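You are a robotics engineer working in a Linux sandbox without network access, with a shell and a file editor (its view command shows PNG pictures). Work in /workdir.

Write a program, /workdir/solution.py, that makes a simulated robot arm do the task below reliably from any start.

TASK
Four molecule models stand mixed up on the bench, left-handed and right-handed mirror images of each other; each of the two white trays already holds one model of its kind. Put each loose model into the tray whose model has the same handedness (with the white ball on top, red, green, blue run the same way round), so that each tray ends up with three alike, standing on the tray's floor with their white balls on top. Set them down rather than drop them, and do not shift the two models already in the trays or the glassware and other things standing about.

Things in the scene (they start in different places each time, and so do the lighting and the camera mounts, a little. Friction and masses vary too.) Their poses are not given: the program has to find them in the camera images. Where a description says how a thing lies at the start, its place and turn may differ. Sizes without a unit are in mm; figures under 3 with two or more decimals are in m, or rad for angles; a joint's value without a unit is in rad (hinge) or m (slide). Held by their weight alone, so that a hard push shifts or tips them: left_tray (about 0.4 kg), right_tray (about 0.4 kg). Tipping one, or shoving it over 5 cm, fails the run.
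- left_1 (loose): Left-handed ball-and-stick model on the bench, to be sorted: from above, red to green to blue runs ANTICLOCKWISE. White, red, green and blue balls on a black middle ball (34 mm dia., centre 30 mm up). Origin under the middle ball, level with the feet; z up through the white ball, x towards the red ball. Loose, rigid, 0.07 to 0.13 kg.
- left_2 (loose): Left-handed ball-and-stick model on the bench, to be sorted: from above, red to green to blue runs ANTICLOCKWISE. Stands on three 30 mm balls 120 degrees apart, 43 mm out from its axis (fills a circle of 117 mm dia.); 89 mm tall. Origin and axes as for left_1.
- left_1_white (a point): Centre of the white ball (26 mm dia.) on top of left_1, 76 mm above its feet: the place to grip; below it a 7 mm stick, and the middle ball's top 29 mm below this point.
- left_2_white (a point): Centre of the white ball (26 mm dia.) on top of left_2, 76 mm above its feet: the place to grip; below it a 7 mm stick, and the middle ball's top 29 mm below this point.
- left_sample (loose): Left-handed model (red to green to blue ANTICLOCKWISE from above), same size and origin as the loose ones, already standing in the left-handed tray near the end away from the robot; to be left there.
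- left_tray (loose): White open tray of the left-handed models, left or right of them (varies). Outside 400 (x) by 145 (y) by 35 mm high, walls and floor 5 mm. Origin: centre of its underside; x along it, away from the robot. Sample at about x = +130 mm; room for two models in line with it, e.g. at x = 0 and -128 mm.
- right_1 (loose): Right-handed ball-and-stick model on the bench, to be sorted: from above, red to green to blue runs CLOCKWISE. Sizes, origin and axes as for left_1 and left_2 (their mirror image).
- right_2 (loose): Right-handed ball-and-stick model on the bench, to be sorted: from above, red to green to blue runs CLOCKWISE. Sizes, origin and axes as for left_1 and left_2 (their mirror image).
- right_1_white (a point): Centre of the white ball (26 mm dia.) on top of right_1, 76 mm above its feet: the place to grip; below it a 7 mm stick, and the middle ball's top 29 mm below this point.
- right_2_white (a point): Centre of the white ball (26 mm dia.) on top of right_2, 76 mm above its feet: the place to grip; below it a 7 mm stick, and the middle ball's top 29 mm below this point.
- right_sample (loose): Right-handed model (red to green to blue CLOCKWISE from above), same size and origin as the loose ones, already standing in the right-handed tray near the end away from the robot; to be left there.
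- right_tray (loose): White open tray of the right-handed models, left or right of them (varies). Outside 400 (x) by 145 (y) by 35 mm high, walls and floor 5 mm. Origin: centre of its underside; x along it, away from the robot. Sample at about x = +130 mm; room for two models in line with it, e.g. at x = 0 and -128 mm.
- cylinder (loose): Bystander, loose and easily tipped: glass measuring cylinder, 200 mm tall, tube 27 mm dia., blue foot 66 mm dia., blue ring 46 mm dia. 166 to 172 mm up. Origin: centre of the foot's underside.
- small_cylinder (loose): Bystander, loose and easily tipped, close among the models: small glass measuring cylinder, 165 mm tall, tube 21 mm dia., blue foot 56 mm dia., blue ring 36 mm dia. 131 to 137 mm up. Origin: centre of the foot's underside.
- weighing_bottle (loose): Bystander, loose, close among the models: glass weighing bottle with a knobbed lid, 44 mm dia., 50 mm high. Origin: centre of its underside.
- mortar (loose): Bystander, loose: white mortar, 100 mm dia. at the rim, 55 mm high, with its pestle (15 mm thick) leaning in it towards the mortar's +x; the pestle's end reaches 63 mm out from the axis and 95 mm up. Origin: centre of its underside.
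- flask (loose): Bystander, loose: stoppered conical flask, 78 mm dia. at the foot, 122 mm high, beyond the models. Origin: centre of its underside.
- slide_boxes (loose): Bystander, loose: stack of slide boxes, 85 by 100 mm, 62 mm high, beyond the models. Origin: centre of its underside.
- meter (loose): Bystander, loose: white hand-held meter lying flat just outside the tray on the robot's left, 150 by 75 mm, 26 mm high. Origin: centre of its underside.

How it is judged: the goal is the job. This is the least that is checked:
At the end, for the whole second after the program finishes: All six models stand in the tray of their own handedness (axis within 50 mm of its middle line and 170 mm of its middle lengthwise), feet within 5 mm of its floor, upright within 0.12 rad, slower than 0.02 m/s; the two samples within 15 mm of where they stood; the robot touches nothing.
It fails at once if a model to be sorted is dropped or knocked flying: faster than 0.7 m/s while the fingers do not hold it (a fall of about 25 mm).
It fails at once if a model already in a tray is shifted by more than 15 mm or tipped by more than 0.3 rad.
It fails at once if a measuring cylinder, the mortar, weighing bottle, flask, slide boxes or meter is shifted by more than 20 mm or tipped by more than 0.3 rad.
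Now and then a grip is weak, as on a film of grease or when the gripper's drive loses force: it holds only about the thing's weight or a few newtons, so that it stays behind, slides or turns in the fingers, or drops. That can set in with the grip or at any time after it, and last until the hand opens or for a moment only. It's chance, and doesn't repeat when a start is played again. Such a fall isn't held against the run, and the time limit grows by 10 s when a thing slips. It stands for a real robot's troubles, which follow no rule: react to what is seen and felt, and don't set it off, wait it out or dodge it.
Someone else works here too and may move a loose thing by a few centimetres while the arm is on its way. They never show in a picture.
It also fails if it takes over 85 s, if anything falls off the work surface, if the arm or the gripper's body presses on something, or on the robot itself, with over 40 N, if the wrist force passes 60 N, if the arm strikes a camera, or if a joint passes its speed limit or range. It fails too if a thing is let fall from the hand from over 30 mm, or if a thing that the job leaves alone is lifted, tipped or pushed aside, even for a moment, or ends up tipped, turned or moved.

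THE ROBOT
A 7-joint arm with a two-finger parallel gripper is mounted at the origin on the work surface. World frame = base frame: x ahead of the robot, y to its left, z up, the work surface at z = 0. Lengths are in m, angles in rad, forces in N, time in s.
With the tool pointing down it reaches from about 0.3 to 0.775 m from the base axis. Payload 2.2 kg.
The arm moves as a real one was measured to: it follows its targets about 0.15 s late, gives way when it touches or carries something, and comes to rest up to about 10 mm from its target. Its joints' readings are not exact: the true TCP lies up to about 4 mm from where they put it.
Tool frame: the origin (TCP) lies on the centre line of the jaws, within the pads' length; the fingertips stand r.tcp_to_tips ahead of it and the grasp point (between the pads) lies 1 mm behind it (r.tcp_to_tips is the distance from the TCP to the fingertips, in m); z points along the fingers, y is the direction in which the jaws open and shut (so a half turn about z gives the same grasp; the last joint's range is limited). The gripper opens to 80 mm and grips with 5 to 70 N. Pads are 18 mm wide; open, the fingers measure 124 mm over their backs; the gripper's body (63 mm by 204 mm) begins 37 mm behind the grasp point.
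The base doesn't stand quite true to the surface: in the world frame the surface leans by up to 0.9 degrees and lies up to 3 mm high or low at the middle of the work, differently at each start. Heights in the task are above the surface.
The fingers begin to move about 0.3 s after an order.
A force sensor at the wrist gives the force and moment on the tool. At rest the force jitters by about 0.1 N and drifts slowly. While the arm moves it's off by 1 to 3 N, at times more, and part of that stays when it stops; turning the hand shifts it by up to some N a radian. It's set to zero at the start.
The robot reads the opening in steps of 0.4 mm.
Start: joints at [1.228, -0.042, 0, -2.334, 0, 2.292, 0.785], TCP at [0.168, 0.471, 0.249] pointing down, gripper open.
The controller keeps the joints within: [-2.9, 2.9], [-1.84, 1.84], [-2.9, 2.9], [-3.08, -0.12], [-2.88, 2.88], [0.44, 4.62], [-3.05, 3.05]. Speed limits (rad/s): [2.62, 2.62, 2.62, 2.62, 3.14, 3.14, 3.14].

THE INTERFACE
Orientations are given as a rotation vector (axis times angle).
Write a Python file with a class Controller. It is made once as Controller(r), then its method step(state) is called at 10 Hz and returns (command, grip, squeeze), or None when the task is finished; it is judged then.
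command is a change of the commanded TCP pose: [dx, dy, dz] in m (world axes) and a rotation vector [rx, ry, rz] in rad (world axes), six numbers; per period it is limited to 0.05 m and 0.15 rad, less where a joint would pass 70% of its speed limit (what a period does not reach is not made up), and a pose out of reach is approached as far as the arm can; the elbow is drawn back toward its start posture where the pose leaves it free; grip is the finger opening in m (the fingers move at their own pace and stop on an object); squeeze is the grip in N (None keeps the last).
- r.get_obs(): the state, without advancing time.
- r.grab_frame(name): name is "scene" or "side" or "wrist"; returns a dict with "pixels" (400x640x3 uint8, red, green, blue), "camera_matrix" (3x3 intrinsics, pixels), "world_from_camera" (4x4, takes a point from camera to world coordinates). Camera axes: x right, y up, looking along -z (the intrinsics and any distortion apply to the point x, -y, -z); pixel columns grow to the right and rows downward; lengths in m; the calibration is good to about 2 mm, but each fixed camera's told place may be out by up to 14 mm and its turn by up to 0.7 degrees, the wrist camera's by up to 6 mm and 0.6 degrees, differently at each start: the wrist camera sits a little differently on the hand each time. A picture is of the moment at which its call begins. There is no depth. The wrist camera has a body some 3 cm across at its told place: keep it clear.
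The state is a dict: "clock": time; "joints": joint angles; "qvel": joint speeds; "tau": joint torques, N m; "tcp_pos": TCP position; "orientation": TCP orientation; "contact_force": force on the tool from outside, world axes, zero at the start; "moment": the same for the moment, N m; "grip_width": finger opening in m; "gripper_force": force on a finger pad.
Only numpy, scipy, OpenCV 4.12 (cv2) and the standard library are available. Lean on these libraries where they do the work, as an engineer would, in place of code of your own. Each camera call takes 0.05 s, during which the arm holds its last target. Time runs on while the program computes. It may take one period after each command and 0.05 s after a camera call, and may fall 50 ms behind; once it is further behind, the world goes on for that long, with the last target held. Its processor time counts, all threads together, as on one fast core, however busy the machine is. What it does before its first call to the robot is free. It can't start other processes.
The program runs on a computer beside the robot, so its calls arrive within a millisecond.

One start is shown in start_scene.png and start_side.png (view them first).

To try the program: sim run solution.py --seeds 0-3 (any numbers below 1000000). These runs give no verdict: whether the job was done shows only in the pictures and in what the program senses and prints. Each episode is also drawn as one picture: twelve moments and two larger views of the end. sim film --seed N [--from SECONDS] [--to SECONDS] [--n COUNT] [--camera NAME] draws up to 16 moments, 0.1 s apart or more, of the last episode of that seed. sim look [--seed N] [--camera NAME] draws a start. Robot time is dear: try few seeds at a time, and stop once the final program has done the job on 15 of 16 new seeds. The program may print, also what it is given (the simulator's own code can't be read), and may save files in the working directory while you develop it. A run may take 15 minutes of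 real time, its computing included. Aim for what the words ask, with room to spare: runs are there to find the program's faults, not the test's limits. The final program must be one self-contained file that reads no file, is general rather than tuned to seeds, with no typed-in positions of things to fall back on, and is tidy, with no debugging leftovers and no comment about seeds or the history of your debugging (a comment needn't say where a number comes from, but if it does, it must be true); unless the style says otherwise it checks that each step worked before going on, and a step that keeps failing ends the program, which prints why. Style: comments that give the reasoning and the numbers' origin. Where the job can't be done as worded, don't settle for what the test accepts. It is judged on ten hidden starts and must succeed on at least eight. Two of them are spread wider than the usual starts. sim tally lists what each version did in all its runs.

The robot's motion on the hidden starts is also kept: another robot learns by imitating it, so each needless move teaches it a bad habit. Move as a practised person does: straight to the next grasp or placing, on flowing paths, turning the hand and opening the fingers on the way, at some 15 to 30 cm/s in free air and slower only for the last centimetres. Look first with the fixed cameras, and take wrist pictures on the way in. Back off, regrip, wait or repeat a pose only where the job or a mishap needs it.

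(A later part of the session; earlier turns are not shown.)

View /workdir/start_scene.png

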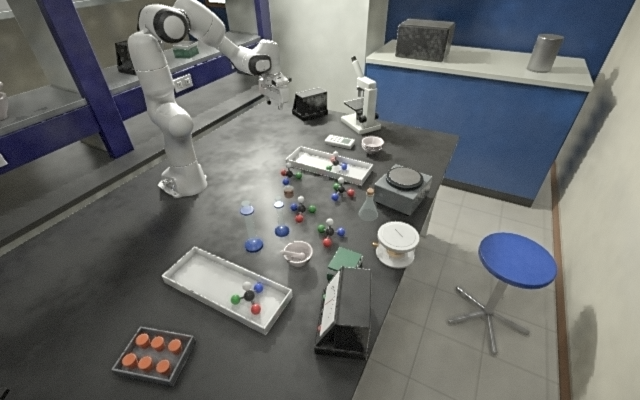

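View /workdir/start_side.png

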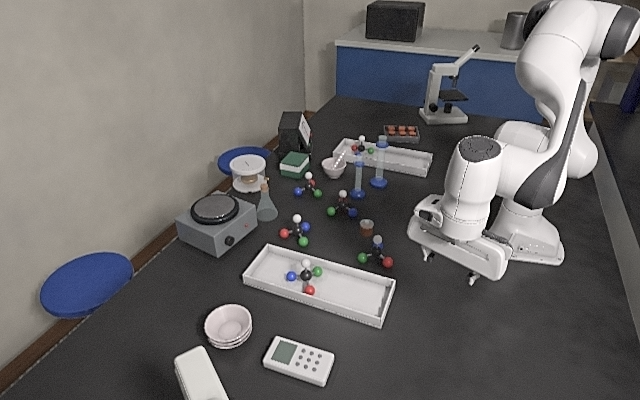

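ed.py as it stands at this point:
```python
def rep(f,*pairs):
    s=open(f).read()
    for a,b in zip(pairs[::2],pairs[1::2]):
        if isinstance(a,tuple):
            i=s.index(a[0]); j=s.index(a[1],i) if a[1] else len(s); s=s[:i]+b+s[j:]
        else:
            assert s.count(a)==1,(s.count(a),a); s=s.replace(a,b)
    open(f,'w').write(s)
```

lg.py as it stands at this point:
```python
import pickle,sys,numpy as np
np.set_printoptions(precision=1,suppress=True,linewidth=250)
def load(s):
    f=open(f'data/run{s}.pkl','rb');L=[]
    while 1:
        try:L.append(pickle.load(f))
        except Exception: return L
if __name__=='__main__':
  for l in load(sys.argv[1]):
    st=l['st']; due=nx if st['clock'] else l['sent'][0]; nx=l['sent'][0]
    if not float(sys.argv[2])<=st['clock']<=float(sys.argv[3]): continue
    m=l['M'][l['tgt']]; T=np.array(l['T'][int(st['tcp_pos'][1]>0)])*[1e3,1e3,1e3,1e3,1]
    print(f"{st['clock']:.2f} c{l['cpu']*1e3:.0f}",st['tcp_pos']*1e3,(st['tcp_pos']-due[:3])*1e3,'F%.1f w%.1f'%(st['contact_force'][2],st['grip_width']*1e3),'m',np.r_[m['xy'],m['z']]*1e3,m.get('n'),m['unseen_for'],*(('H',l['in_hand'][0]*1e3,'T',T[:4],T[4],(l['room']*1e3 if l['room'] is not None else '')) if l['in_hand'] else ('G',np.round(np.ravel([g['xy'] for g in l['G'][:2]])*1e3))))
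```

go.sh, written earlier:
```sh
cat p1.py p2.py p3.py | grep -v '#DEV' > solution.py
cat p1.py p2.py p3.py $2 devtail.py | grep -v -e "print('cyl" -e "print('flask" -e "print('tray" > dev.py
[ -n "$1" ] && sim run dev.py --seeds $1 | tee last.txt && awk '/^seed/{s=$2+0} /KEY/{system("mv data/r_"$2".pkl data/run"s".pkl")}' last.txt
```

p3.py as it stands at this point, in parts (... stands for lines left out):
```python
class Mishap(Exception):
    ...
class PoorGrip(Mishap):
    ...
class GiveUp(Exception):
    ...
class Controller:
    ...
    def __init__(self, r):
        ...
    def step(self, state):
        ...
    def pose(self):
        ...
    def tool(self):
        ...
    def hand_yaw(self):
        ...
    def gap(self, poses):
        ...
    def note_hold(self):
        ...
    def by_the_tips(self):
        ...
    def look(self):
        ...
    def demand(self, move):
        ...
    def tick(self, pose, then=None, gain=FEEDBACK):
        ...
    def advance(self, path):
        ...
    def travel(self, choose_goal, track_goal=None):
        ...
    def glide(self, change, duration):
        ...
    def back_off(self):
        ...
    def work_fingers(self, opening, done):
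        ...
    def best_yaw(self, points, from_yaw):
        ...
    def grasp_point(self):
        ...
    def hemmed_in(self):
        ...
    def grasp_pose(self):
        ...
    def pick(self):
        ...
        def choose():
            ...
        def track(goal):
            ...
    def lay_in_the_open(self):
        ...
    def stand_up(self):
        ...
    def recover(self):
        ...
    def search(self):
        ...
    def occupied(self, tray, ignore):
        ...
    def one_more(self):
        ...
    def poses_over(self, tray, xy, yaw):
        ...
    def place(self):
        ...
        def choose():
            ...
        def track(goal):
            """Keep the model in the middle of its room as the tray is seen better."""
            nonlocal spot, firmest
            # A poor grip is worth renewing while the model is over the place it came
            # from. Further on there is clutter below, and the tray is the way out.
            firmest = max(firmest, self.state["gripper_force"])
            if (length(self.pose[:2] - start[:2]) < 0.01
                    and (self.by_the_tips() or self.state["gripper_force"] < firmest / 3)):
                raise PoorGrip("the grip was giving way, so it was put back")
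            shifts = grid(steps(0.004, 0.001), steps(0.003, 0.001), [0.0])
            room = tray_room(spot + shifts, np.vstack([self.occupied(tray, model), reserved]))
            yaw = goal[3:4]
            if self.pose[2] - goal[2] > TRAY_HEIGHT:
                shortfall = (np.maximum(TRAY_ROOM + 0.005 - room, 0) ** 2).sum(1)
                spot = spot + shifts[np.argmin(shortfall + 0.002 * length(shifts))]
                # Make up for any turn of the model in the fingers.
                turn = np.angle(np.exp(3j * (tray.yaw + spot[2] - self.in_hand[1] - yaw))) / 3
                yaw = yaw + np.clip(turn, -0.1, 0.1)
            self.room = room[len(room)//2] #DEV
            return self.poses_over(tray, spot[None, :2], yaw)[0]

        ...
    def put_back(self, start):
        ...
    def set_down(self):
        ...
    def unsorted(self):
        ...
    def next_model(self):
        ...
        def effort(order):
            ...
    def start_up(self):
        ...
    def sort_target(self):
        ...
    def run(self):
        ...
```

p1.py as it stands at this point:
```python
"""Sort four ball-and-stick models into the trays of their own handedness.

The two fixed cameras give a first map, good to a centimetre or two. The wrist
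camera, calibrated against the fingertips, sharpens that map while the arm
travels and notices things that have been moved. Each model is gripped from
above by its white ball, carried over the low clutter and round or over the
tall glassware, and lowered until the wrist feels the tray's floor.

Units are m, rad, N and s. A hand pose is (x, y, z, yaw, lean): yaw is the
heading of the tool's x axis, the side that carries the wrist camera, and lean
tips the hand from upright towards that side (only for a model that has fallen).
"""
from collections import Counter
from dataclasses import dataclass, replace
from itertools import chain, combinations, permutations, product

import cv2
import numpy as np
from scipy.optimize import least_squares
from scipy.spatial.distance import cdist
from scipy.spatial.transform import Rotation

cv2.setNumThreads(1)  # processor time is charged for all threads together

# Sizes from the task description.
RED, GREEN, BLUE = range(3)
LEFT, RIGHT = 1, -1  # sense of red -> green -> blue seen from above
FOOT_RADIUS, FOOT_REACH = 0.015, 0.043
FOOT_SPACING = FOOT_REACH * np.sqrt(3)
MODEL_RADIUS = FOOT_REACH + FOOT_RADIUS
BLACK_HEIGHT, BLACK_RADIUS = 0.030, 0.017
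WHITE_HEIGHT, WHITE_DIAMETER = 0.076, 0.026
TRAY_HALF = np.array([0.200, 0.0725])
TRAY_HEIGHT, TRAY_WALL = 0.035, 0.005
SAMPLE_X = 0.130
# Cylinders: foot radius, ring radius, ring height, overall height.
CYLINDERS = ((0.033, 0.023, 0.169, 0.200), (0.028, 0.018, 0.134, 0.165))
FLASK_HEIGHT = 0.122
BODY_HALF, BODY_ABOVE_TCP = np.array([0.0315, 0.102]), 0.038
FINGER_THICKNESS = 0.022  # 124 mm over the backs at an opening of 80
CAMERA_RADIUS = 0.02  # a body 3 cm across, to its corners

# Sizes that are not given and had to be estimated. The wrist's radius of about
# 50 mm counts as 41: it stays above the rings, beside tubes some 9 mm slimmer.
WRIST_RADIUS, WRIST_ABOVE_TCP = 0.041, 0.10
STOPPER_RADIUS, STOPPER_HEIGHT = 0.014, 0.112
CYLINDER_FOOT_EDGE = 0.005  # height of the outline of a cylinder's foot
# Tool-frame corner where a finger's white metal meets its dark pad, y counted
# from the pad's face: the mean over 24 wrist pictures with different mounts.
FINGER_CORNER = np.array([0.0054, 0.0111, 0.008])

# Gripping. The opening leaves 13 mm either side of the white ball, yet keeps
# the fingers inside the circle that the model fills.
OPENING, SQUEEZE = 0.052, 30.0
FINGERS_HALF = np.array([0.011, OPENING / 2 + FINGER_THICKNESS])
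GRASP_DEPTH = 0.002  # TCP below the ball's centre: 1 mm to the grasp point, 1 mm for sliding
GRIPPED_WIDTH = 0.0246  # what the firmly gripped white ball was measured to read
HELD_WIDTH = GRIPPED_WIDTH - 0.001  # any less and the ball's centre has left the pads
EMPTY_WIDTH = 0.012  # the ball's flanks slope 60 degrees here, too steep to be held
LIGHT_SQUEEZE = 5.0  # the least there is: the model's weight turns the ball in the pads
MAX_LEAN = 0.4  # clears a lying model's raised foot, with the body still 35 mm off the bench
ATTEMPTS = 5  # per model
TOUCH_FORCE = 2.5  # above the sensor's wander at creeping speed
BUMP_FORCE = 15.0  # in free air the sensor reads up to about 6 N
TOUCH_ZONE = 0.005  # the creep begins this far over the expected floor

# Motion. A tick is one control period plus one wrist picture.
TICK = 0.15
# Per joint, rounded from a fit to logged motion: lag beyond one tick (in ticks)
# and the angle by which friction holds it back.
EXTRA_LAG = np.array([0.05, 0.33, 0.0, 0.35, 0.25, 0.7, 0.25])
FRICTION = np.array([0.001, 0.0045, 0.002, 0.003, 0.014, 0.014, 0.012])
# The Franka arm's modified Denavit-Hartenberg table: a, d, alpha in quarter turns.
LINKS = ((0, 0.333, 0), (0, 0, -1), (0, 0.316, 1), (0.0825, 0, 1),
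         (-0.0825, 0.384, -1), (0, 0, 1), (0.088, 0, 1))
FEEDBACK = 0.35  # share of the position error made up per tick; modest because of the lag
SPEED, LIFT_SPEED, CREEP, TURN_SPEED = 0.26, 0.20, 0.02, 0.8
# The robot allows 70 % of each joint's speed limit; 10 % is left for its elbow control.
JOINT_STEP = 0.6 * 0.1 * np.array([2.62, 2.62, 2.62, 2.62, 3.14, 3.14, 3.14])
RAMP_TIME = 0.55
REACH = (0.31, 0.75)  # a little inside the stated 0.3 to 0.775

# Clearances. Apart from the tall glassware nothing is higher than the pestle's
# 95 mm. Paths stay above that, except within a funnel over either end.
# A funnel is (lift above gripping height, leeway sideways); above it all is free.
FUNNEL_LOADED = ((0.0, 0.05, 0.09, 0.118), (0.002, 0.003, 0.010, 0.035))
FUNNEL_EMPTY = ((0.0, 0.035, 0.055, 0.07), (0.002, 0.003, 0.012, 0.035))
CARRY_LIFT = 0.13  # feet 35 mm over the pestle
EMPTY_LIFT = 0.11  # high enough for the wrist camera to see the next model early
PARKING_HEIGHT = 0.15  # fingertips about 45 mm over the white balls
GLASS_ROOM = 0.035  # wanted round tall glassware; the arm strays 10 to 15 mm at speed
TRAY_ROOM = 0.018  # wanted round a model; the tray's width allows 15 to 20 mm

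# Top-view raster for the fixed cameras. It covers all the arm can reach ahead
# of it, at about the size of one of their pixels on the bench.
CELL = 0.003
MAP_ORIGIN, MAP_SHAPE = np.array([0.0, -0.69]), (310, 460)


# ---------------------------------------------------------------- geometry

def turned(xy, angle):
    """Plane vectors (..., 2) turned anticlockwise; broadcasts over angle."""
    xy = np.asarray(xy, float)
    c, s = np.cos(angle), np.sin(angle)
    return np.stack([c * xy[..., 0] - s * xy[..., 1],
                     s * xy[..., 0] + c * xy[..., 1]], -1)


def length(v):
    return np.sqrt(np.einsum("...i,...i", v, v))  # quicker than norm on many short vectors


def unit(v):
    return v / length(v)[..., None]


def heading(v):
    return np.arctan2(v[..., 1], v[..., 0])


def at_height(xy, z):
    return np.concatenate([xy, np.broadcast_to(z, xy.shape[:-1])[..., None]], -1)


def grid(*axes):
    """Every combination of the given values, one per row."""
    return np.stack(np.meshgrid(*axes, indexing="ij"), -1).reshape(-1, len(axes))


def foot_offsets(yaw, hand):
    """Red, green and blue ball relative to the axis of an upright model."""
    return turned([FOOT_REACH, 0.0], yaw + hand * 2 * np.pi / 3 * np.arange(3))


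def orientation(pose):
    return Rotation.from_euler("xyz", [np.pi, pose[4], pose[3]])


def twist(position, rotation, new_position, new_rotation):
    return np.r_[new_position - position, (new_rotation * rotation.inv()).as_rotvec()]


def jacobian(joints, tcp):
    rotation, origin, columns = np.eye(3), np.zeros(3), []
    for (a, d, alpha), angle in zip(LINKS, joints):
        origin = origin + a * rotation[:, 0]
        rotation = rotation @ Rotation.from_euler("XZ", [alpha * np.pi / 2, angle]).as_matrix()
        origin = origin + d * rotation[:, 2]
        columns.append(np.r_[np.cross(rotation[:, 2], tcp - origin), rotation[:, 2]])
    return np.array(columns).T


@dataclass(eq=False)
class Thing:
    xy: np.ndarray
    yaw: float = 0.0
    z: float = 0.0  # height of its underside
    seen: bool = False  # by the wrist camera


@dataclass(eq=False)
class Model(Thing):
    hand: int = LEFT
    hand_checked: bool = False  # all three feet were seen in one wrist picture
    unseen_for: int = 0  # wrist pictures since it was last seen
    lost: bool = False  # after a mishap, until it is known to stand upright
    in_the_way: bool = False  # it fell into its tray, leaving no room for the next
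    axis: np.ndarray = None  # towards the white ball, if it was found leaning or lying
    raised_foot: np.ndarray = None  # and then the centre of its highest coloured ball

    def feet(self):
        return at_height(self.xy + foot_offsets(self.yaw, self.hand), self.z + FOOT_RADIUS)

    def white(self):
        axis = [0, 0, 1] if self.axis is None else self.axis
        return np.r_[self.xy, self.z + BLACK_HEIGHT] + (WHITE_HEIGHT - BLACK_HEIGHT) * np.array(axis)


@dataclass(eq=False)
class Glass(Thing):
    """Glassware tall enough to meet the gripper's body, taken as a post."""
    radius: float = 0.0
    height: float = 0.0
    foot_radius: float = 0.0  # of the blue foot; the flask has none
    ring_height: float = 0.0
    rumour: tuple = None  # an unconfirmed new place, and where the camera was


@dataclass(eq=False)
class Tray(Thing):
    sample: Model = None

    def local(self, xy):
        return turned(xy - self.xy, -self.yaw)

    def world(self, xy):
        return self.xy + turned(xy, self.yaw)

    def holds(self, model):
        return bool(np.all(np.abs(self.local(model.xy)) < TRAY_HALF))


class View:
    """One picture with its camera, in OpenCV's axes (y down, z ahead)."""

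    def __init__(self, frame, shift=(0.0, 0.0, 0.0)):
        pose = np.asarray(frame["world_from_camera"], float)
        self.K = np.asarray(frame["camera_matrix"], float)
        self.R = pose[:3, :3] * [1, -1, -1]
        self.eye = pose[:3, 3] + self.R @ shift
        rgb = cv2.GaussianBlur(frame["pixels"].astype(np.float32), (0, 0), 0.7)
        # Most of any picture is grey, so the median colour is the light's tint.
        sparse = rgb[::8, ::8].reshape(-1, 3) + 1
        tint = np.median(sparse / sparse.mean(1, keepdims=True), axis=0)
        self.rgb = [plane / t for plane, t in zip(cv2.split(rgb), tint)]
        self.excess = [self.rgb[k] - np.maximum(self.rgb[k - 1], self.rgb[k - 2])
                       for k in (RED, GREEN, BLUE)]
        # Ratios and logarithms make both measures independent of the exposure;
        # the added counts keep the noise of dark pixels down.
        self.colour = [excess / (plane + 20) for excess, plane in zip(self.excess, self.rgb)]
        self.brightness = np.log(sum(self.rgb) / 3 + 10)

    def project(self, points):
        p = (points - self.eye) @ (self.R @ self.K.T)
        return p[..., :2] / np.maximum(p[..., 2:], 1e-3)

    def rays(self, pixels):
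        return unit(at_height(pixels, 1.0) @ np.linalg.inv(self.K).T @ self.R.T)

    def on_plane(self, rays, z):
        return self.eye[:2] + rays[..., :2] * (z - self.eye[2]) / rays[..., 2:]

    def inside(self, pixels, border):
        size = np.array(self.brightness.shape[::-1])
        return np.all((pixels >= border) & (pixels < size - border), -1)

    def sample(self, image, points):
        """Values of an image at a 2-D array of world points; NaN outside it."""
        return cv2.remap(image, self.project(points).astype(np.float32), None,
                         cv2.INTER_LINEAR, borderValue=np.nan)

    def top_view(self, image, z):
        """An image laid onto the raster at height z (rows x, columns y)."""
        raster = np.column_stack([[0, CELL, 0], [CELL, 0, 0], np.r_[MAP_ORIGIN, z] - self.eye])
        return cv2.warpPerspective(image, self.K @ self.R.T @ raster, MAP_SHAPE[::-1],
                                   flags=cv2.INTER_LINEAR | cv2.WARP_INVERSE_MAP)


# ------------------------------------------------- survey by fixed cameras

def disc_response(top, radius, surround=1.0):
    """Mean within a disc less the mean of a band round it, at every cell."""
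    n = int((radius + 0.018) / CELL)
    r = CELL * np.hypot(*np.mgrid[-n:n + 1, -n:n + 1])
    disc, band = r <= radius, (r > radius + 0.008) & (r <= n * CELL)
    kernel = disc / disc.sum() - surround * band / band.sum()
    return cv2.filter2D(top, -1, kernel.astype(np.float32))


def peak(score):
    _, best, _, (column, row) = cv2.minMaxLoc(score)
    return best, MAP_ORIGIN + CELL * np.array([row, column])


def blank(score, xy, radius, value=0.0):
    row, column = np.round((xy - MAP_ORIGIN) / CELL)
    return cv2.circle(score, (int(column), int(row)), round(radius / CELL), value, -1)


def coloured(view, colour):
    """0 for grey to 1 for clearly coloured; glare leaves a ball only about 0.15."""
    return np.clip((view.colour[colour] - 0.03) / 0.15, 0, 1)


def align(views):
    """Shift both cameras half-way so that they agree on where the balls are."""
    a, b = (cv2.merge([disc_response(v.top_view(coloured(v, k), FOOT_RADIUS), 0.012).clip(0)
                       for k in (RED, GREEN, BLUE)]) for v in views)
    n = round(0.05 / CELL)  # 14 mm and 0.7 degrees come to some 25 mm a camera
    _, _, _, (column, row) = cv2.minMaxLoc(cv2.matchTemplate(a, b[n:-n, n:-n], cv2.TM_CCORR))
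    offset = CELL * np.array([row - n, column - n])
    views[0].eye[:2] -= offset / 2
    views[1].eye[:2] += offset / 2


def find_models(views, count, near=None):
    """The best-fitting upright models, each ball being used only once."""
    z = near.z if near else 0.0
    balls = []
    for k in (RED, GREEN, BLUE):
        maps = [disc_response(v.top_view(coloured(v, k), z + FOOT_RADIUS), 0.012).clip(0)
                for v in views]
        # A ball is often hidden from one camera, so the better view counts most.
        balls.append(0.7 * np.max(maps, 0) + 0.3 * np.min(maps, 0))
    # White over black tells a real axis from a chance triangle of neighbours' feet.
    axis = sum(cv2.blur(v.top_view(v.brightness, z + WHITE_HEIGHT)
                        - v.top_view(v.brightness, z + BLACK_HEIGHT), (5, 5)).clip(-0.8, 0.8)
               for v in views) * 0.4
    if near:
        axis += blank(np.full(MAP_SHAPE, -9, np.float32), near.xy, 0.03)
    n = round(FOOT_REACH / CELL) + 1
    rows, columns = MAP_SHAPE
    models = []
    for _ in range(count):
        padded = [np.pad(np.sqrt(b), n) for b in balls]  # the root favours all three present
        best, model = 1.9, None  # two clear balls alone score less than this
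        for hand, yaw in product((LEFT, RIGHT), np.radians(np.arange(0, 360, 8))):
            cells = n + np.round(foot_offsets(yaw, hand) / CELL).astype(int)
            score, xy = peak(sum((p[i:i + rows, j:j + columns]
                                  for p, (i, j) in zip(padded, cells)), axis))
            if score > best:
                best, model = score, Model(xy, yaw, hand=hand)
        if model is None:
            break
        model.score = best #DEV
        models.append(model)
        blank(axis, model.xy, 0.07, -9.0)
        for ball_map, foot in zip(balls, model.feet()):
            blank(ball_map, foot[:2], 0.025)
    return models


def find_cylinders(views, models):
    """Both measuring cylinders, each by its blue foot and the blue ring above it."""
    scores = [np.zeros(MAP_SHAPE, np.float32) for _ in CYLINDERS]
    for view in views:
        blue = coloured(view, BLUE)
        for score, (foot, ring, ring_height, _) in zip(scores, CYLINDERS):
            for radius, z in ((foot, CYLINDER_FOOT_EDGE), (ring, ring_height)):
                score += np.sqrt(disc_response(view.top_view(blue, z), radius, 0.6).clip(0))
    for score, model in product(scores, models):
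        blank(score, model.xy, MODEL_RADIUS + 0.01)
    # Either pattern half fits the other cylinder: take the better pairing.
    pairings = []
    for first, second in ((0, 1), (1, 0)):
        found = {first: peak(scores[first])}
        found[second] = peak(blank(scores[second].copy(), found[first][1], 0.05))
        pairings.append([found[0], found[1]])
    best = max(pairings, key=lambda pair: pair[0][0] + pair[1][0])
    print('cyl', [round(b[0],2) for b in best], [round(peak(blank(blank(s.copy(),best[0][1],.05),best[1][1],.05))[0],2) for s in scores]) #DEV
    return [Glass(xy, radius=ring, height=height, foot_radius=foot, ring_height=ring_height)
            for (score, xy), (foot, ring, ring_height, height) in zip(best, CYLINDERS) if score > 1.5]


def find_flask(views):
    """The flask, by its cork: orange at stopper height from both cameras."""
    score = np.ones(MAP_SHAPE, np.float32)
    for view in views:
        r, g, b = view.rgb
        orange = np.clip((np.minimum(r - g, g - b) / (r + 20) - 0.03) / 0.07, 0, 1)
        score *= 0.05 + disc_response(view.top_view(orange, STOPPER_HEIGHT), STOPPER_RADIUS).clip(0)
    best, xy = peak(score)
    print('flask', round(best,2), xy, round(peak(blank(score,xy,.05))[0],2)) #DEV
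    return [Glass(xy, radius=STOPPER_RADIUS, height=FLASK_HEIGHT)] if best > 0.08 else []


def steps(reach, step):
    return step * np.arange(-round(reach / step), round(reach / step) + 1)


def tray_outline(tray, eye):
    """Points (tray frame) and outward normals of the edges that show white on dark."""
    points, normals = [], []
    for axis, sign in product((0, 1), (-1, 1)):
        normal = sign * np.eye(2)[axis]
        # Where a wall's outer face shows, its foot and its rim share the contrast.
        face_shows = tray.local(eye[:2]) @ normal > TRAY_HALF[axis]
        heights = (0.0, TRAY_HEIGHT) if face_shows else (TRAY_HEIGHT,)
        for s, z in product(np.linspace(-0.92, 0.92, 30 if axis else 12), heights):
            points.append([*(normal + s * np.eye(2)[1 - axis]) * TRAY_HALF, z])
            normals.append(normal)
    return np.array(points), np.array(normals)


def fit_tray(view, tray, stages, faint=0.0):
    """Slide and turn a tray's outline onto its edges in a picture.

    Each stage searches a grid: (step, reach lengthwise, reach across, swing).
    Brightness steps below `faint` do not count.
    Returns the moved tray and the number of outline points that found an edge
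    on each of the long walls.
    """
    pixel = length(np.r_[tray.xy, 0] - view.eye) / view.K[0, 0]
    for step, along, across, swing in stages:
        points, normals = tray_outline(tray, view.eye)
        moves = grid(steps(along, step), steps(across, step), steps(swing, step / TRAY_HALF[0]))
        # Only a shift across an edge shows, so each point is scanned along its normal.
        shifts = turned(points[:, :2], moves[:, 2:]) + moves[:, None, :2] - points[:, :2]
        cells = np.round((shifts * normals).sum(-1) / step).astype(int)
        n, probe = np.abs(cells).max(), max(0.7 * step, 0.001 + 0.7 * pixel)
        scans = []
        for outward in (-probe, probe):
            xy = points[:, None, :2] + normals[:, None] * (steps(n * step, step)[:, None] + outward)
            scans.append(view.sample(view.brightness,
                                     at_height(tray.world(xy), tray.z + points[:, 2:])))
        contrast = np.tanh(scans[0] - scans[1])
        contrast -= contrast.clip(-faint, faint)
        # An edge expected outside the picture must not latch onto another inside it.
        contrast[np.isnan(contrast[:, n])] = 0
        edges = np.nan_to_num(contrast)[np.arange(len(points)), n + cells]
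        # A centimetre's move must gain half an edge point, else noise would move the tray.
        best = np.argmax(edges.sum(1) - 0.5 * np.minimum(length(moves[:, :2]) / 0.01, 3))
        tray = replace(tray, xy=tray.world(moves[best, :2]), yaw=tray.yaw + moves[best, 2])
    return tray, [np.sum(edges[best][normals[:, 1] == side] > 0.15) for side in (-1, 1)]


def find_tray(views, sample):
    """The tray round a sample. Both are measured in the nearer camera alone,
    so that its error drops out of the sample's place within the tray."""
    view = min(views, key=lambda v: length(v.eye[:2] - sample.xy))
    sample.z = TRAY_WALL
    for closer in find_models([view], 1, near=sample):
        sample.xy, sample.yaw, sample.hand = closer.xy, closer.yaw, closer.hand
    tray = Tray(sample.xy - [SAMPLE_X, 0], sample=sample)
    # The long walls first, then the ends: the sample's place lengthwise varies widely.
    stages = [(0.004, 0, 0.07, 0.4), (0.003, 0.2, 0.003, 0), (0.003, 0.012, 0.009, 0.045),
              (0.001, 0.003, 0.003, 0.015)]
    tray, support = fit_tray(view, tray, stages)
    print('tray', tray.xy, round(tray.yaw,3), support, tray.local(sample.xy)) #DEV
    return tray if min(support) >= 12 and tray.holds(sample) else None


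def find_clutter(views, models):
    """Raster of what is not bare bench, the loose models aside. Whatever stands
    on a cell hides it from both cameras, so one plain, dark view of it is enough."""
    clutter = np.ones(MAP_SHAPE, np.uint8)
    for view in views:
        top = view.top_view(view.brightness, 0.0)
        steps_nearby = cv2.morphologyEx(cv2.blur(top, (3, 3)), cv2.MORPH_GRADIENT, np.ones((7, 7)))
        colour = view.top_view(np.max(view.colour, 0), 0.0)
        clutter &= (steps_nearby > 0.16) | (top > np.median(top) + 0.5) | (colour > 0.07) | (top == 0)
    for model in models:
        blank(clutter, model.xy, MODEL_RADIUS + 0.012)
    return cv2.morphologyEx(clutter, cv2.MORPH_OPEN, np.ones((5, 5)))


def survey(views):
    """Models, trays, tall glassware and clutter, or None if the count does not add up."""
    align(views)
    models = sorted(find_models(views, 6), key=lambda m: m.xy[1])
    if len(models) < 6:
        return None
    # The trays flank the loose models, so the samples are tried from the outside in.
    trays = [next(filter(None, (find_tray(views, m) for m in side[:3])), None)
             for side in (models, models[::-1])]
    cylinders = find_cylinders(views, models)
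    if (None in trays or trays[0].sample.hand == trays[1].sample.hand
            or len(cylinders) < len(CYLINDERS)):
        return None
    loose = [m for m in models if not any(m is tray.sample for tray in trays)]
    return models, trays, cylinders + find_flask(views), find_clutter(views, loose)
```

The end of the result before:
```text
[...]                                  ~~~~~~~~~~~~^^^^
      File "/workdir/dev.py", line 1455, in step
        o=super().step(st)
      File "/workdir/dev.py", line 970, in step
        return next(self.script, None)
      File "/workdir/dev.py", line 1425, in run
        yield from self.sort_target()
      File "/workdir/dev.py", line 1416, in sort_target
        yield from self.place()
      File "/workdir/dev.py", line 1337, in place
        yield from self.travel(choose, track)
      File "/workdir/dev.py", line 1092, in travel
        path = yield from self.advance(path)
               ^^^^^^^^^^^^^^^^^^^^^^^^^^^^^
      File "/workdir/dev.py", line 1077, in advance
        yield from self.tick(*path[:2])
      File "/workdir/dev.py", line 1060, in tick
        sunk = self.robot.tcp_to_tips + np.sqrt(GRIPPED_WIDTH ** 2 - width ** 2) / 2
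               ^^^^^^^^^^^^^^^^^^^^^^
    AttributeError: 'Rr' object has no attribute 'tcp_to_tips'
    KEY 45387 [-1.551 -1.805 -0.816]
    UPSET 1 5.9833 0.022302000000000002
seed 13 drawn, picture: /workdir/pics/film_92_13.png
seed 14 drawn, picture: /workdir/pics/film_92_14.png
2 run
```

```bash
cd /workdir && python3 - <<'E'
from ed import rep
rep('devtail.py',"        class Rr:\n","        class Rr:\n            tcp_to_tips=r.tcp_to_tips\n")
rep('p3.py','''self.state["gripper_force"] < firmest / 3))''','''self.state["gripper_force"] < WEAK * firmest))''')
rep('p1.py',"LIGHT_SQUEEZE = 5.0","WEAK = 0.25  # share of the squeeze: models were seen to hold at 8.5 N and to slip at 5.5 N\nLIGHT_SQUEEZE = 5.0")
E
bash go.sh 13-14 h_weak.py | grep -v -e plan -e spot
```

```text
seed 13: ran (50.36 s, 0.36 s of it while the program computed)
  peaks (forces smoothed over 0.04 s; joint_speed as a share of its limit): {'wrist_N': 27.88, 'joint_speed': 0.31}; upsets: ['left_1 was moved 32 mm at 2.7 s']
  printed:
    KEY 19628 [-3.123  0.042  1.345]
    UPSET 1 4.6583 0.016632
    6.8 s, trouble with a model: the grip was giving way, so it was put back
      found 6.9083 [0.465 0.173] 0.002653199578660212 None
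    UPSET 2 15.6083 0.02457
    17.0 s, trouble with a model: the grip was giving way, so it was put back
      found 17.1083 [ 0.639 -0.008] 0.004103081149646414 None
    26.9 s, trouble with a model: it slipped out of the fingers
      found 27.5583 [ 0.482 -0.001] 0.00596140190419729 None
    28.9 s, trouble with a model: the hand ran into something
      found 29.0583 [0.488 0.003] 0.0055134593756215175 None
    UPSET 3 32.5083 0.02457
    UPSET 4 39.4083 0.02457
    41.7 s, trouble with a model: the grip was giving way, so it was put back
      found 41.8083 [0.706 0.137] 0.00420927805904887 None
    All models stand in their trays.
    END 1 [0.063 0.007] 0.0007 18
    END -1 [-0.13   0.008] 0.0025 84
    END 1 [-0.036 -0.01 ] 0.0007 0
    END 1 [-0.122  0.01 ] 0.0009 0
    END -1 [-0.009  0.011] 0.0034 84
    END -1 [ 0.13  -0.006] -0.0012 81
seed 14: ran (45.61 s, 0.36 s of it while the program computed)
  peaks (forces smoothed over 0.04 s; joint_speed as a share of its limit): {'wrist_N': 9.21, 'joint_speed': 0.46}
  printed:
    KEY 45387 [-1.551 -1.805 -0.816]
    UPSET 1 6.0083 0.022302000000000002
    8.4 s, trouble with a model: the grip was giving way, so it was put back
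      found 8.5583 [ 0.418 -0.256] 0.0002206034811764318 None
    UPSET 2 16.9583 0.02457
    18.5 s, trouble with a model: the grip was giving way, so it was put back
      found 18.6083 [ 0.594 -0.234] 0.0055481177301887185 None
    UPSET 3 29.1083 0.01701
    UPSET 4 36.3083 0.02457
    38.4 s, trouble with a model: the grip was giving way, so it was put back
      found 38.5583 [0.496 0.066] 0.002758774822508848 None
    All models stand in their trays.
    END 1 [0.128 0.006] 0.0033 124
    END 1 [-0.033 -0.008] 0.0016 125
    END 1 [-0.119  0.012] 0.0012 126
    END -1 [-0.084  0.012] -0.0 0
    END -1 [ 0.001 -0.009] 0.0008 0
    END -1 [0.091 0.012] 0.0006 0
seed 13 drawn, picture: /workdir/pics/film_94_13.png
seed 14 drawn, picture: /workdir/pics/film_94_14.png
2 run
```

```bash
cd /workdir && sim tally | tail -2; python3 lg.py 13 4.1 9.2 | cut -c1-130; echo; python3 lg.py 13 15.5 18.6 | cut -c1-130; echo; python3 lg.py 13 25.6 30.6 | cut -c1-130; echo; python3 lg.py 14 30 33 | cut -c1-130
```

```text
version 17, dev.py: 2 runs, on seeds 13-14; peak wrist force 28 N, highest fall 1 mm, largest shift of a thing to be left alone 0 mm
The program as it stands hasn't run.
4.21 c21 [465.3 177.1  95.5] [0.2 1.2 0.1] F1.8 w16.6 m [464.9 175.4   5.3] 2 0 H [-2.1  1.2 90.2] T [477.  324.1 -15.    6.7] 24.
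4.36 c17 [465.3 177.2  95.6] [ 0.2  1.3 -1.6] F-0.4 w16.6 m [464.9 175.5   5.4] 2 0 H [-2.   1.2 90.2] T [477.  324.1 -15.    6.7]
4.51 c15 [466.2 178.1 100.9] [ 1.   2.2 -7.2] F-1.9 w16.6 m [466.2 176.3  10.7] 2 0 H [-1.7  1.1 90.2] T [477.  324.1 -15.    6.7]
4.66 c20 [466.  180.8 121.5] [ 0.9  4.8 -9.5] F-3.1 w16.6 m [465.3 177.8  28.4] 2 0 H [-3.1  0.9 93.1] T [477.  324.1 -15.    6.7]
4.81 c28 [466.8 182.  155.6] [ 1.7  6.  -4.8] F1.2 w16.6 m [466.2 179.5  62.6] 2 0 H [-3.2  0.8 93.1] T [477.  324.1 -15.    6.2] 
4.96 c26 [469.1 177.2 167.1] [3.9 1.2 9.1] F0.7 w16.6 m [469.9 176.2  74. ] 2 0 H [-2.8  0.7 93.1] T [477.  324.1 -15.    6.2] 33.
5.11 c23 [466.1 171.2 150.6] [ 1.  -4.7  5.4] F-1.2 w16.6 m [466.8 168.8  57.5] 2 0 H [-3.4  0.6 93.1] T [477.  324.1 -15.    6.2]
5.26 c19 [462.7 171.  126.6] [-2.5 -4.9  2.3] F-1.5 w16.6 m [463.1 167.4  33.5] 2 0 H [-3.1  0.7 93.1] T [477.  324.1 -15.    6.2]
5.41 c21 [459.6 172.1 106.5] [-5.5 -3.7 -1.7] F-3.1 w16.6 m [459.4 167.9  13.5] 2 0 H [-2.6  0.7 93.1] T [477.  324.1 -15.    6.2]
5.56 c16 [461.7 174.  100.6] [-3.4 -1.8 -3. ] F-1.7 w16.6 m [461.3 169.7   7.6] 2 0 H [-2.6  0.7 93.1] T [477.  324.1 -15.    6.2]
5.71 c16 [465.4 175.  102.5] [ 0.3 -0.8 -1. ] F-1.3 w16.6 m [465.5 171.2   9.5] 2 0 H [-2.5  0.6 93.1] T [477.  324.1 -15.    6.2]
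5.86 c16 [465.7 175.3 102.1] [ 0.6 -0.5  1.6] F-0.8 w16.6 m [465.6 171.8   9.1] 2 0 H [-2.6  0.7 93.1] T [477.  324.1 -15.    6.2]
6.01 c18 [465.2 175.5  99.3] [ 0.1 -0.4  1.7] F-0.7 w16.6 m [464.9 172.1   6.2] 2 0 H [-2.7  0.7 93.1] T [477.  324.1 -15.    6.2]
6.16 c16 [465.1 175.5  95.7] [-0.1 -0.4  1.1] F1.0 w16.6 m [464.3 172.4   2.7] 2 0 G [ 645. -124.  576.  -52.]
6.31 c14 [465.8 175.7  95.4] [ 0.6 -0.1  3.8] F4.2 w16.6 m [464.7 172.8   2.7] 2 0 G [ 645. -124.  576.  -52.]
6.46 c16 [465.8 175.8  95.4] [ 0.7 -0.1  1. ] F3.6 w16.6 m [464.8 172.8   2.7] 2 0 G [ 645. -124.  576.  -52.]
6.61 c15 [466.  176.   95.6] [0.9 0.2 1.2] F0.3 w22.7 m [464.9 172.9   2.7] 2 0 G [ 645. -124.  576.  -52.]
6.76 c13 [465.8 176.5  95.4] [0.7 0.7 1. ] F-0.0 w37.4 m [464.9 172.9   2.7] 2 0 G [ 645. -124.  576.  -52.]
6.91 c20 [465.7 176.6  95.3] [0.6 0.8 0.9] F0.0 w50.3 m [464.9 172.9   2.7] 2 0 G [ 645. -124.  576.  -52.]
7.06 c19 [465.7 176.6  95.2] [0.5 0.7 0.8] F0.1 w51.8 m [464.9 172.8   2.7] 2 0 G [ 645. -124.  576.  -52.]
7.21 c20 [466.5 174.3  95.1] [1.5 1.5 1.1] F0.4 w52.2 m [465.4 173.8   4.5] 3 0 G [ 645. -124.  576.  -52.]
7.36 c21 [467.  173.2  91.6] [2.1 0.4 2.4] F0.9 w52.2 m [465.5 174.1   5.2] 3 0 G [ 645. -124.  576.  -52.]
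7.51 c16 [466.1 174.3  85. ] [0.8 0.5 0.5] F0.8 w52.2 m [465.6 174.2   5.5] 3 0 G [ 645. -124.  576.  -52.]
7.66 c16 [464.7 174.9  80.1] [-0.8  0.8 -0.1] F0.3 w52.2 m [465.6 174.    5.5] 2 0 G [ 645. -124.  576.  -52.]
7.81 c17 [464.  174.7  78.5] [-1.6  0.5 -1. ] F0.1 w52.2 m [465.6 174.    5.5] 2 0 G [ 645. -124.  576.  -52.]
7.96 c13 [464.  174.5  78.5] [-1.6  0.3 -1. ] F0.4 w52.2 m [465.6 174.    5.5] 2 0 G [ 645. -124.  576.  -52.]
8.11 c19 [464.2 174.1  78.4] [-1.5 -0.1 -1.1] F0.0 w45.7 m [465.5 174.1   5.5] 2 0 G [ 645. -124.  576.  -52.]
8.26 c12 [464.3 173.8  78.4] [-1.3 -0.4 -1.1] F0.0 w31.4 m [465.6 174.    5.5] 2 0 G [ 645. -124.  576.  -52.]
8.41 c44 [464.4 173.7  78.4] [-1.3 -0.5 -1.1] F0.1 w24.6 m [464.9 174.3   5.5] 2 0 H [ 0.9  0.6 72.9] T [477.  324.1 -15.    6.2] 
8.56 c22 [464.4 173.8  78.4] [-1.2 -0.5 -1.1] F0.3 w24.6 m [464.9 174.3   5.5] 2 0 H [ 0.9  0.6 72.9] T [477.  324.1 -15.    6.2] 
8.71 c16 [464.7 174.1  78.7] [-0.9 -0.1 -2.6] F-1.3 w24.6 m [465.3 174.7   5.8] 2 0 H [ 0.9  0.6 72.9] T [477.  324.1 -15.    6.2]
8.86 c18 [465.8 175.1  85.5] [ 0.2  0.9 -6.7] F-1.8 w24.6 m [466.4 175.7  12.6] 2 0 H [ 1.   0.6 72.9] T [477.  324.1 -15.    6.2]
9.01 c17 [467.4 176.9 107.8] [ 1.8  2.7 -7.2] F-1.9 w24.6 m [467.8 177.6  34.9] 2 0 H [ 1.   0.6 72.9] T [477.  324.1 -15.    6.2]
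9.16 c27 [468.7 178.6 142.1] [ 3.   3.7 -2.4] F-0.5 w24.6 m [469.  179.5  69.3] 2 0 H [ 0.9  0.7 72.9] T [477.  324.1 -15.    6. ]

15.61 c19 [636.3  -5.8  79.9] [-0.4  1.   1.4] F1.3 w24.6 m [636.2  -6.5   4.2] 3 0 H [-1.2  1.3 75.7] T [ 491.2 -336.7    0.     
15.76 c19 [637.1  -5.6  80.4] [0.3 1.2 0.2] F-1.5 w25.3 m [637.   -6.1   4.5] 3 0 H [-1.   1.1 75.9] T [ 491.2 -336.7    0.     0.
15.91 c16 [640.   -5.9  85.9] [ 3.2  0.8 -5.2] F-0.5 w25.3 m [640.3  -7.    9.9] 3 0 H [-1.3  1.  75.9] T [ 491.2 -336.7    0.    
16.06 c16 [640.4  -6.   86.4] [ 3.7  0.8 -0.7] F-0.6 w25.3 m [641.1  -7.   10.3] 3 0 H [-1.1  1.  76.1] T [ 491.2 -336.7    0.    
16.21 c16 [639.3  -6.5  83.8] [ 2.6  0.2 -1. ] F-1.0 w25.3 m [639.7  -7.6   7.8] 3 0 H [-1.  1. 76.] T [ 491.2 -336.7    0.     0.
16.36 c18 [638.7  -6.8  81.9] [2.  0.  0.1] F-1.0 w25.3 m [639.1  -7.9   5.8] 3 0 H [-1.  1. 76.] T [ 491.2 -336.7    0.     0. ] 
16.51 c19 [638.7  -7.2  80. ] [ 2.  -0.4  1.2] F2.1 w25.3 m [638.7  -8.    4. ] 3 0 G [ 645. -136.  576.  -64.]
16.66 c19 [638.7  -7.2  79.8] [ 2.  -0.4  4.1] F3.9 w25.3 m [638.7  -8.    4.1] 3 0 G [ 645. -136.  576.  -64.]
16.81 c18 [638.7  -7.   79.9] [ 2.  -0.3  1.3] F4.5 w24.6 m [638.8  -8.    4.2] 3 0 G [ 645. -136.  576.  -64.]
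16.96 c17 [638.4  -7.   79.6] [ 1.6 -0.3  0.9] F-0.5 w31.0 m [638.7  -7.9   4.3] 3 0 G [ 645. -136.  576.  -64.]
17.11 c24 [638.3  -6.8  79.4] [ 1.5 -0.   0.8] F-0.1 w45.4 m [638.7  -7.8   4.1] 3 0 G [ 645. -136.  576.  -64.]
17.26 c17 [638.1  -6.8  79.2] [ 1.4 -0.1  0.6] F0.2 w51.8 m [638.7  -7.8   4.1] 3 0 G [ 645. -136.  576.  -64.]
17.41 c14 [638.   -7.5  79. ] [-0.7  0.2 -0.6] F0.3 w52.2 m [638.7  -7.8   4. ] 3 0 G [ 645. -136.  576.  -64.]
17.56 c19 [637.9  -7.9  78.8] [-0.8 -0.2  0.7] F0.0 w52.2 m [638.6  -7.8   4.1] 3 0 G [ 645. -136.  576.  -64.]
17.71 c22 [637.9  -7.7  78.8] [-0.8  0.1  0.7] F0.1 w52.2 m [638.6  -7.8   4.1] 3 0 G [ 645. -136.  576.  -64.]
17.86 c19 [637.8  -7.5  78.7] [-0.8  0.2  0.7] F0.0 w45.7 m [638.6  -7.8   4. ] 3 0 G [ 645. -136.  576.  -64.]
18.01 c19 [637.8  -7.6  78.7] [-0.9  0.1  0.6] F0.3 w31.4 m [638.6  -7.8   4. ] 3 0 G [ 645. -136.  576.  -64.]
18.16 c87 [637.8  -7.7  78.6] [-0.9  0.1  0.5] F0.4 w24.6 m [638.3  -7.5   4.1] 3 0 H [ 0.5  0.3 74.5] T [ 491.2 -336.7    0.     
18.31 c20 [637.7  -7.7  78.5] [-0.9  0.1  0.5] F1.1 w24.6 m [638.3  -7.6   4. ] 3 0 H [ 0.5  0.3 74.5] T [ 491.2 -336.7    0.     
18.46 c19 [638.1  -7.6  78.8] [-0.6  0.2 -1. ] F-1.6 w24.6 m [638.7  -7.6   4.3] 3 0 H [ 0.4  0.4 74.5] T [ 491.2 -336.7    0.    

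25.66 c19 [479.9   1.1 114.8] [-2.2 -1.3  0.3] F-1.0 w52.2 m [482.1   2.2   6. ] 2 0 G [ 641. -135.  577.  -66.]
25.81 c16 [480.1   1.3 106.5] [-2.1 -1.   2. ] F0.6 w52.2 m [482.1   2.1   6. ] 2 0 G [ 641. -135.  577.  -66.]
25.96 c16 [480.3   2.  101.6] [-1.8 -0.2  3.5] F0.1 w52.2 m [482.    2.1   6. ] 2 0 G [ 641. -135.  577.  -66.]
26.11 c14 [480.5   2.5  98.7] [-1.6  0.4  3.2] F-0.2 w52.2 m [482.    2.1   6. ] 2 0 G [ 641. -135.  577.  -66.]
26.26 c12 [480.4   2.4  97.8] [-1.7  0.3  2.3] F-0.0 w52.2 m [482.    2.1   6. ] 2 0 G [ 641. -135.  577.  -66.]
26.41 c17 [480.4   2.1  97.5] [-1.7 -0.   2. ] F0.1 w45.7 m [482.    2.1   6. ] 2 0 G [ 641. -135.  577.  -66.]
26.56 c14 [480.6   2.   96.8] [-1.5 -0.2  1.4] F0.2 w31.4 m [482.    2.1   6. ] 2 0 G [ 641. -135.  577.  -66.]
26.71 c38 [480.9   1.9  96.4] [-1.2 -0.2  0.9] F0.1 w16.3 m [481.9   2.    6. ] 2 0 H [ 0.   1.7 90.4] T [475.  324.1 -10.    5.7]
26.86 c0 [484.2   1.9  99.1] [ 2.1 -0.2  3.7] F6.3 w2.6 m [481.9   2.    6. ] 2 0 G [ 641. -135.  577.  -66.]
26.96 c14 [484.4   1.8  99.3] [ 2.3 -0.3  2.1] F6.1 w0.4 m [484.7   2.2   6. ] 2 0 G [ 641. -135.  577.  -66.]
27.11 c13 [484.4   1.9  99.2] [ 2.3 -0.2  2. ] F7.4 w0.4 m [484.7   2.3   6. ] 2 0 G [ 641. -135.  577.  -66.]
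27.26 c15 [485.1   1.9  99.6] [ 3.  -0.2  2.3] F5.8 w6.8 m [484.3   1.8   6. ] 2 0 G [ 641. -135.  577.  -66.]
27.41 c14 [486.9   1.5 100.5] [ 4.8 -0.6  3.3] F7.8 w21.2 m [483.2   0.5   6. ] 2 0 G [ 641. -135.  577.  -66.]
27.56 c23 [488.2   1.  101.4] [ 6.1 -1.1  4.1] F9.8 w35.9 m [481.8  -1.    6. ] 2 0 G [ 641. -135.  577.  -66.]
27.71 c17 [489.    0.4 101.8] [ 6.9 -1.7  4.6] F11.3 w49.9 m [480.1  -2.4   6. ] 2 0 G [ 641. -135.  577.  -66.]
27.86 c16 [489.    0.4 101.8] [ 7.  -0.7  5. ] F13.2 w51.8 m [479.9  -2.7   6. ] 2 0 G [ 641. -135.  577.  -66.]
28.01 c17 [488.8   0.7 101.4] [8.7 2.9 9.2] F24.0 w52.2 m [479.8  -2.7   6. ] 2 0 G [ 641. -135.  577.  -66.]
28.16 c14 [489.3   1.  101.4] [ 9.4  3.7 15.6] F25.4 w52.2 m [479.9  -2.6   6. ] 2 0 G [ 641. -135.  577.  -66.]
28.31 c18 [490.2   1.4 102.4] [1.4 0.6 1. ] F8.6 w52.2 m [480.4  -2.5   6. ] 2 0 G [ 641. -135.  577.  -66.]
28.46 c13 [487.1   0.4 102. ] [-1.8 -0.4 -1.8] F9.4 w52.2 m [479.5  -3.4   6. ] 2 0 G [ 641. -135.  577.  -66.]
28.61 c14 [482.   -0.5 103.7] [ -6.8  -1.3 -13. ] F-1.1 w52.2 m [482.9  -0.5   6. ] 2 0 G [ 641. -135.  577.  -66.]
28.76 c15 [485.2  -1.3 117.4] [ -3.7  -2.  -18.6] F-2.0 w52.2 m [487.8   2.9   5.7] 3 0 G [ 641. -135.  577.  -66.]
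28.91 c21 [490.5  -1.8 138.2] [  1.7  -2.5 -10.8] F1.6 w52.2 m [488.    3.    5.5] 3 0 G [ 641. -135.  577.  -66.]
29.06 c29 [492.1  -0.9 150.6] [ 3.3 -1.6 -0.8] F0.9 w52.2 m [488.1   3.1   5.5] 3 0 G [ 641. -135.  577.  -66.]
29.21 c22 [492.9   0.5 153.3] [ 4.  -0.3  2. ] F-0.2 w52.2 m [488.1   3.1   5.5] 3 0 G [ 641. -135.  577.  -66.]
29.36 c20 [492.1   3.2 152.7] [4.  0.1 1.7] F-0.6 w52.2 m [488.1   3.1   5.6] 3 0 G [ 641. -135.  577.  -66.]
29.51 c22 [488.    4.4 149. ] [-0.1  1.3  3.3] F0.8 w52.2 m [488.    3.1   5.5] 3 0 G [ 641. -135.  577.  -66.]
29.66 c20 [484.5   4.2 137.4] [-3.6  1.1  4.4] F-0.1 w52.2 m [488.    3.1   5.4] 3 0 G [ 641. -135.  577.  -66.]
29.81 c17 [482.9   3.7 117.9] [-5.1  0.5  2.8] F0.6 w52.2 m [487.8   2.9   5.6] 3 0 G [ 641. -135.  577.  -66.]
29.96 c16 [482.3   3.2  99.2] [-5.7  0.1 -1. ] F0.5 w52.2 m [488.    2.8   5.6] 2 0 G [ 641. -135.  577.  -66.]
30.11 c20 [483.9   3.2  88.3] [-3.9  0.3 -1.9] F-0.8 w52.2 m [487.8   2.8   5.6] 2 0 G [ 641. -135.  577.  -66.]
30.26 c17 [486.9   3.4  83.5] [-1.1  0.6  0.3] F-0.2 w52.2 m [487.9   2.7   5.6] 2 0 G [ 641. -135.  577.  -66.]
30.41 c15 [487.8   3.5  81.1] [-0.1  0.8  1.4] F-0.5 w52.2 m [488.    2.8   5.6] 2 0 G [ 641. -135.  577.  -66.]
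30.56 c15 [487.7   3.5  80.6] [-0.1  0.7  1. ] F0.1 w52.2 m [487.9   2.8   5.6] 2 0 G [ 641. -135.  577.  -66.]

30.01 c21 [582.6 198.8 210.5] [ 1.8  2.3 -1.6] F-2.8 w17.0 m [584.1 199.2 117.6] 2 0 H [-0.   1.8 92.9] T [527.4 279.3 -35.    2.9
30.16 c22 [556.8 223.3 210.6] [ 1.8  2.2 -1.5] F-0.7 w17.0 m [558.3 223.5 117.8] 2 0 H [-0.1  1.7 92.9] T [527.4 279.3 -35.    2.2
30.31 c22 [528.  245.7 209.4] [ 2.1  2.1 -2.4] F-1.1 w17.0 m [529.6 245.9 116.6] 2 0 H [ 0.1  1.6 92.9] T [527.4 277.3 -35.    2.2
30.46 c24 [496.3 265.9 203.3] [ 2.7  1.8 -3.2] F0.7 w17.0 m [498.3 266.1 110.4] 2 0 H [ 0.2  1.6 92.9] T [530.4 278.2 -35.    2.2]
30.61 c23 [466.1 281.2 189.6] [ 3.1  1.5 -3.8] F-0.8 w17.0 m [468.2 281.6  96.8] 2 0 H [ 0.3  1.6 92.9] T [530.4 278.2 -30.    2.2
30.76 c21 [443.9 286.8 169.3] [-1.4 -1.2 -3.1] F-2.4 w17.0 m [445.6 287.5  76.4] 2 0 H [ 0.3  1.7 92.9] T [530.4 278.2 -30.    2.2
30.91 c20 [435.4 285.1 150.5] [-5.8 -4.7  1.5] F-1.4 w17.0 m [436.8 285.9  57.6] 2 0 H [ 0.2  1.7 92.9] T [530.4 278.2 -30.    2.2
31.06 c22 [437.1 282.  134.3] [-5.  -7.2  3.4] F-0.9 w17.0 m [438.5 282.8  41.4] 2 0 H [-0.1  1.8 92.9] T [531.4 278.2 -30.    2.2
31.21 c14 [438.  282.3 121.7] [-4.1 -7.   2.2] F-1.1 w17.0 m [439.5 282.9  28.8] 2 0 H [-0.2  1.8 92.9] T [531.4 278.2 -30.    2.2
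31.36 c12 [440.3 286.5 115.9] [-2.4 -3.   2.4] F-1.5 w17.0 m [442.  287.2  23. ] 2 0 H [-0.2  1.7 92.9] T [531.4 278.2 -30.    2.2
31.51 c13 [441.8 289.2 111.7] [-1.1 -0.5  3.6] F0.1 w17.0 m [443.5 289.6  18.8] 2 0 H [-0.1  1.8 92.9] T [531.4 278.2 -30.    2.2]
31.66 c16 [442.2 289.9 107.3] [-0.8  0.2  2.6] F-1.0 w17.0 m [443.6 290.2  14.4] 2 0 H [-0.   1.8 92.9] T [531.4 278.2 -30.    2.2
31.81 c11 [442.7 290.1 103.3] [-0.3  0.4  1.6] F-1.7 w17.0 m [444.1 290.3  10.5] 2 0 H [-0.   1.8 92.9] T [531.4 278.2 -30.    2.2
31.96 c16 [442.8 289.9  99.5] [-0.2  0.2  0.8] F-0.4 w17.0 m [444.3 290.2   6.6] 2 0 H [-0.   1.8 92.9] T [531.4 278.2 -30.    2.2
32.11 c15 [443.  289.8  96.3] [-0.   0.1  0.6] F-0.1 w17.0 m [444.4 289.9   3.4] 2 0 H [-0.   1.7 92.9] T [531.4 278.2 -30.    2.2
32.26 c14 [444.  290.2  95.9] [1.  0.5 3.2] F3.5 w16.6 m [444.8 289.8   2.9] 2 0 G [411. -46. 576.  14.]
32.41 c13 [444.1 290.2  95.8] [1.1 0.5 6.1] F5.7 w16.6 m [444.9 289.8   2.9] 2 0 G [411. -46. 576.  14.]
32.56 c14 [444.2 290.3  95.9] [1.2 0.6 2.9] F5.3 w16.6 m [445.  289.9   2.9] 2 0 G [411. -46. 576.  14.]
32.71 c10 [444.4 290.1  95.8] [1.4 0.4 2.9] F0.2 w23.1 m [445.2 289.8   2.9] 2 0 G [411. -46. 576.  14.]
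32.86 c20 [444.6 289.4  95.2] [ 1.6 -0.3  2.3] F-0.4 w37.4 m [494.5  67.8   4.7] 2 20 G [411. -46. 576.  14.]
```

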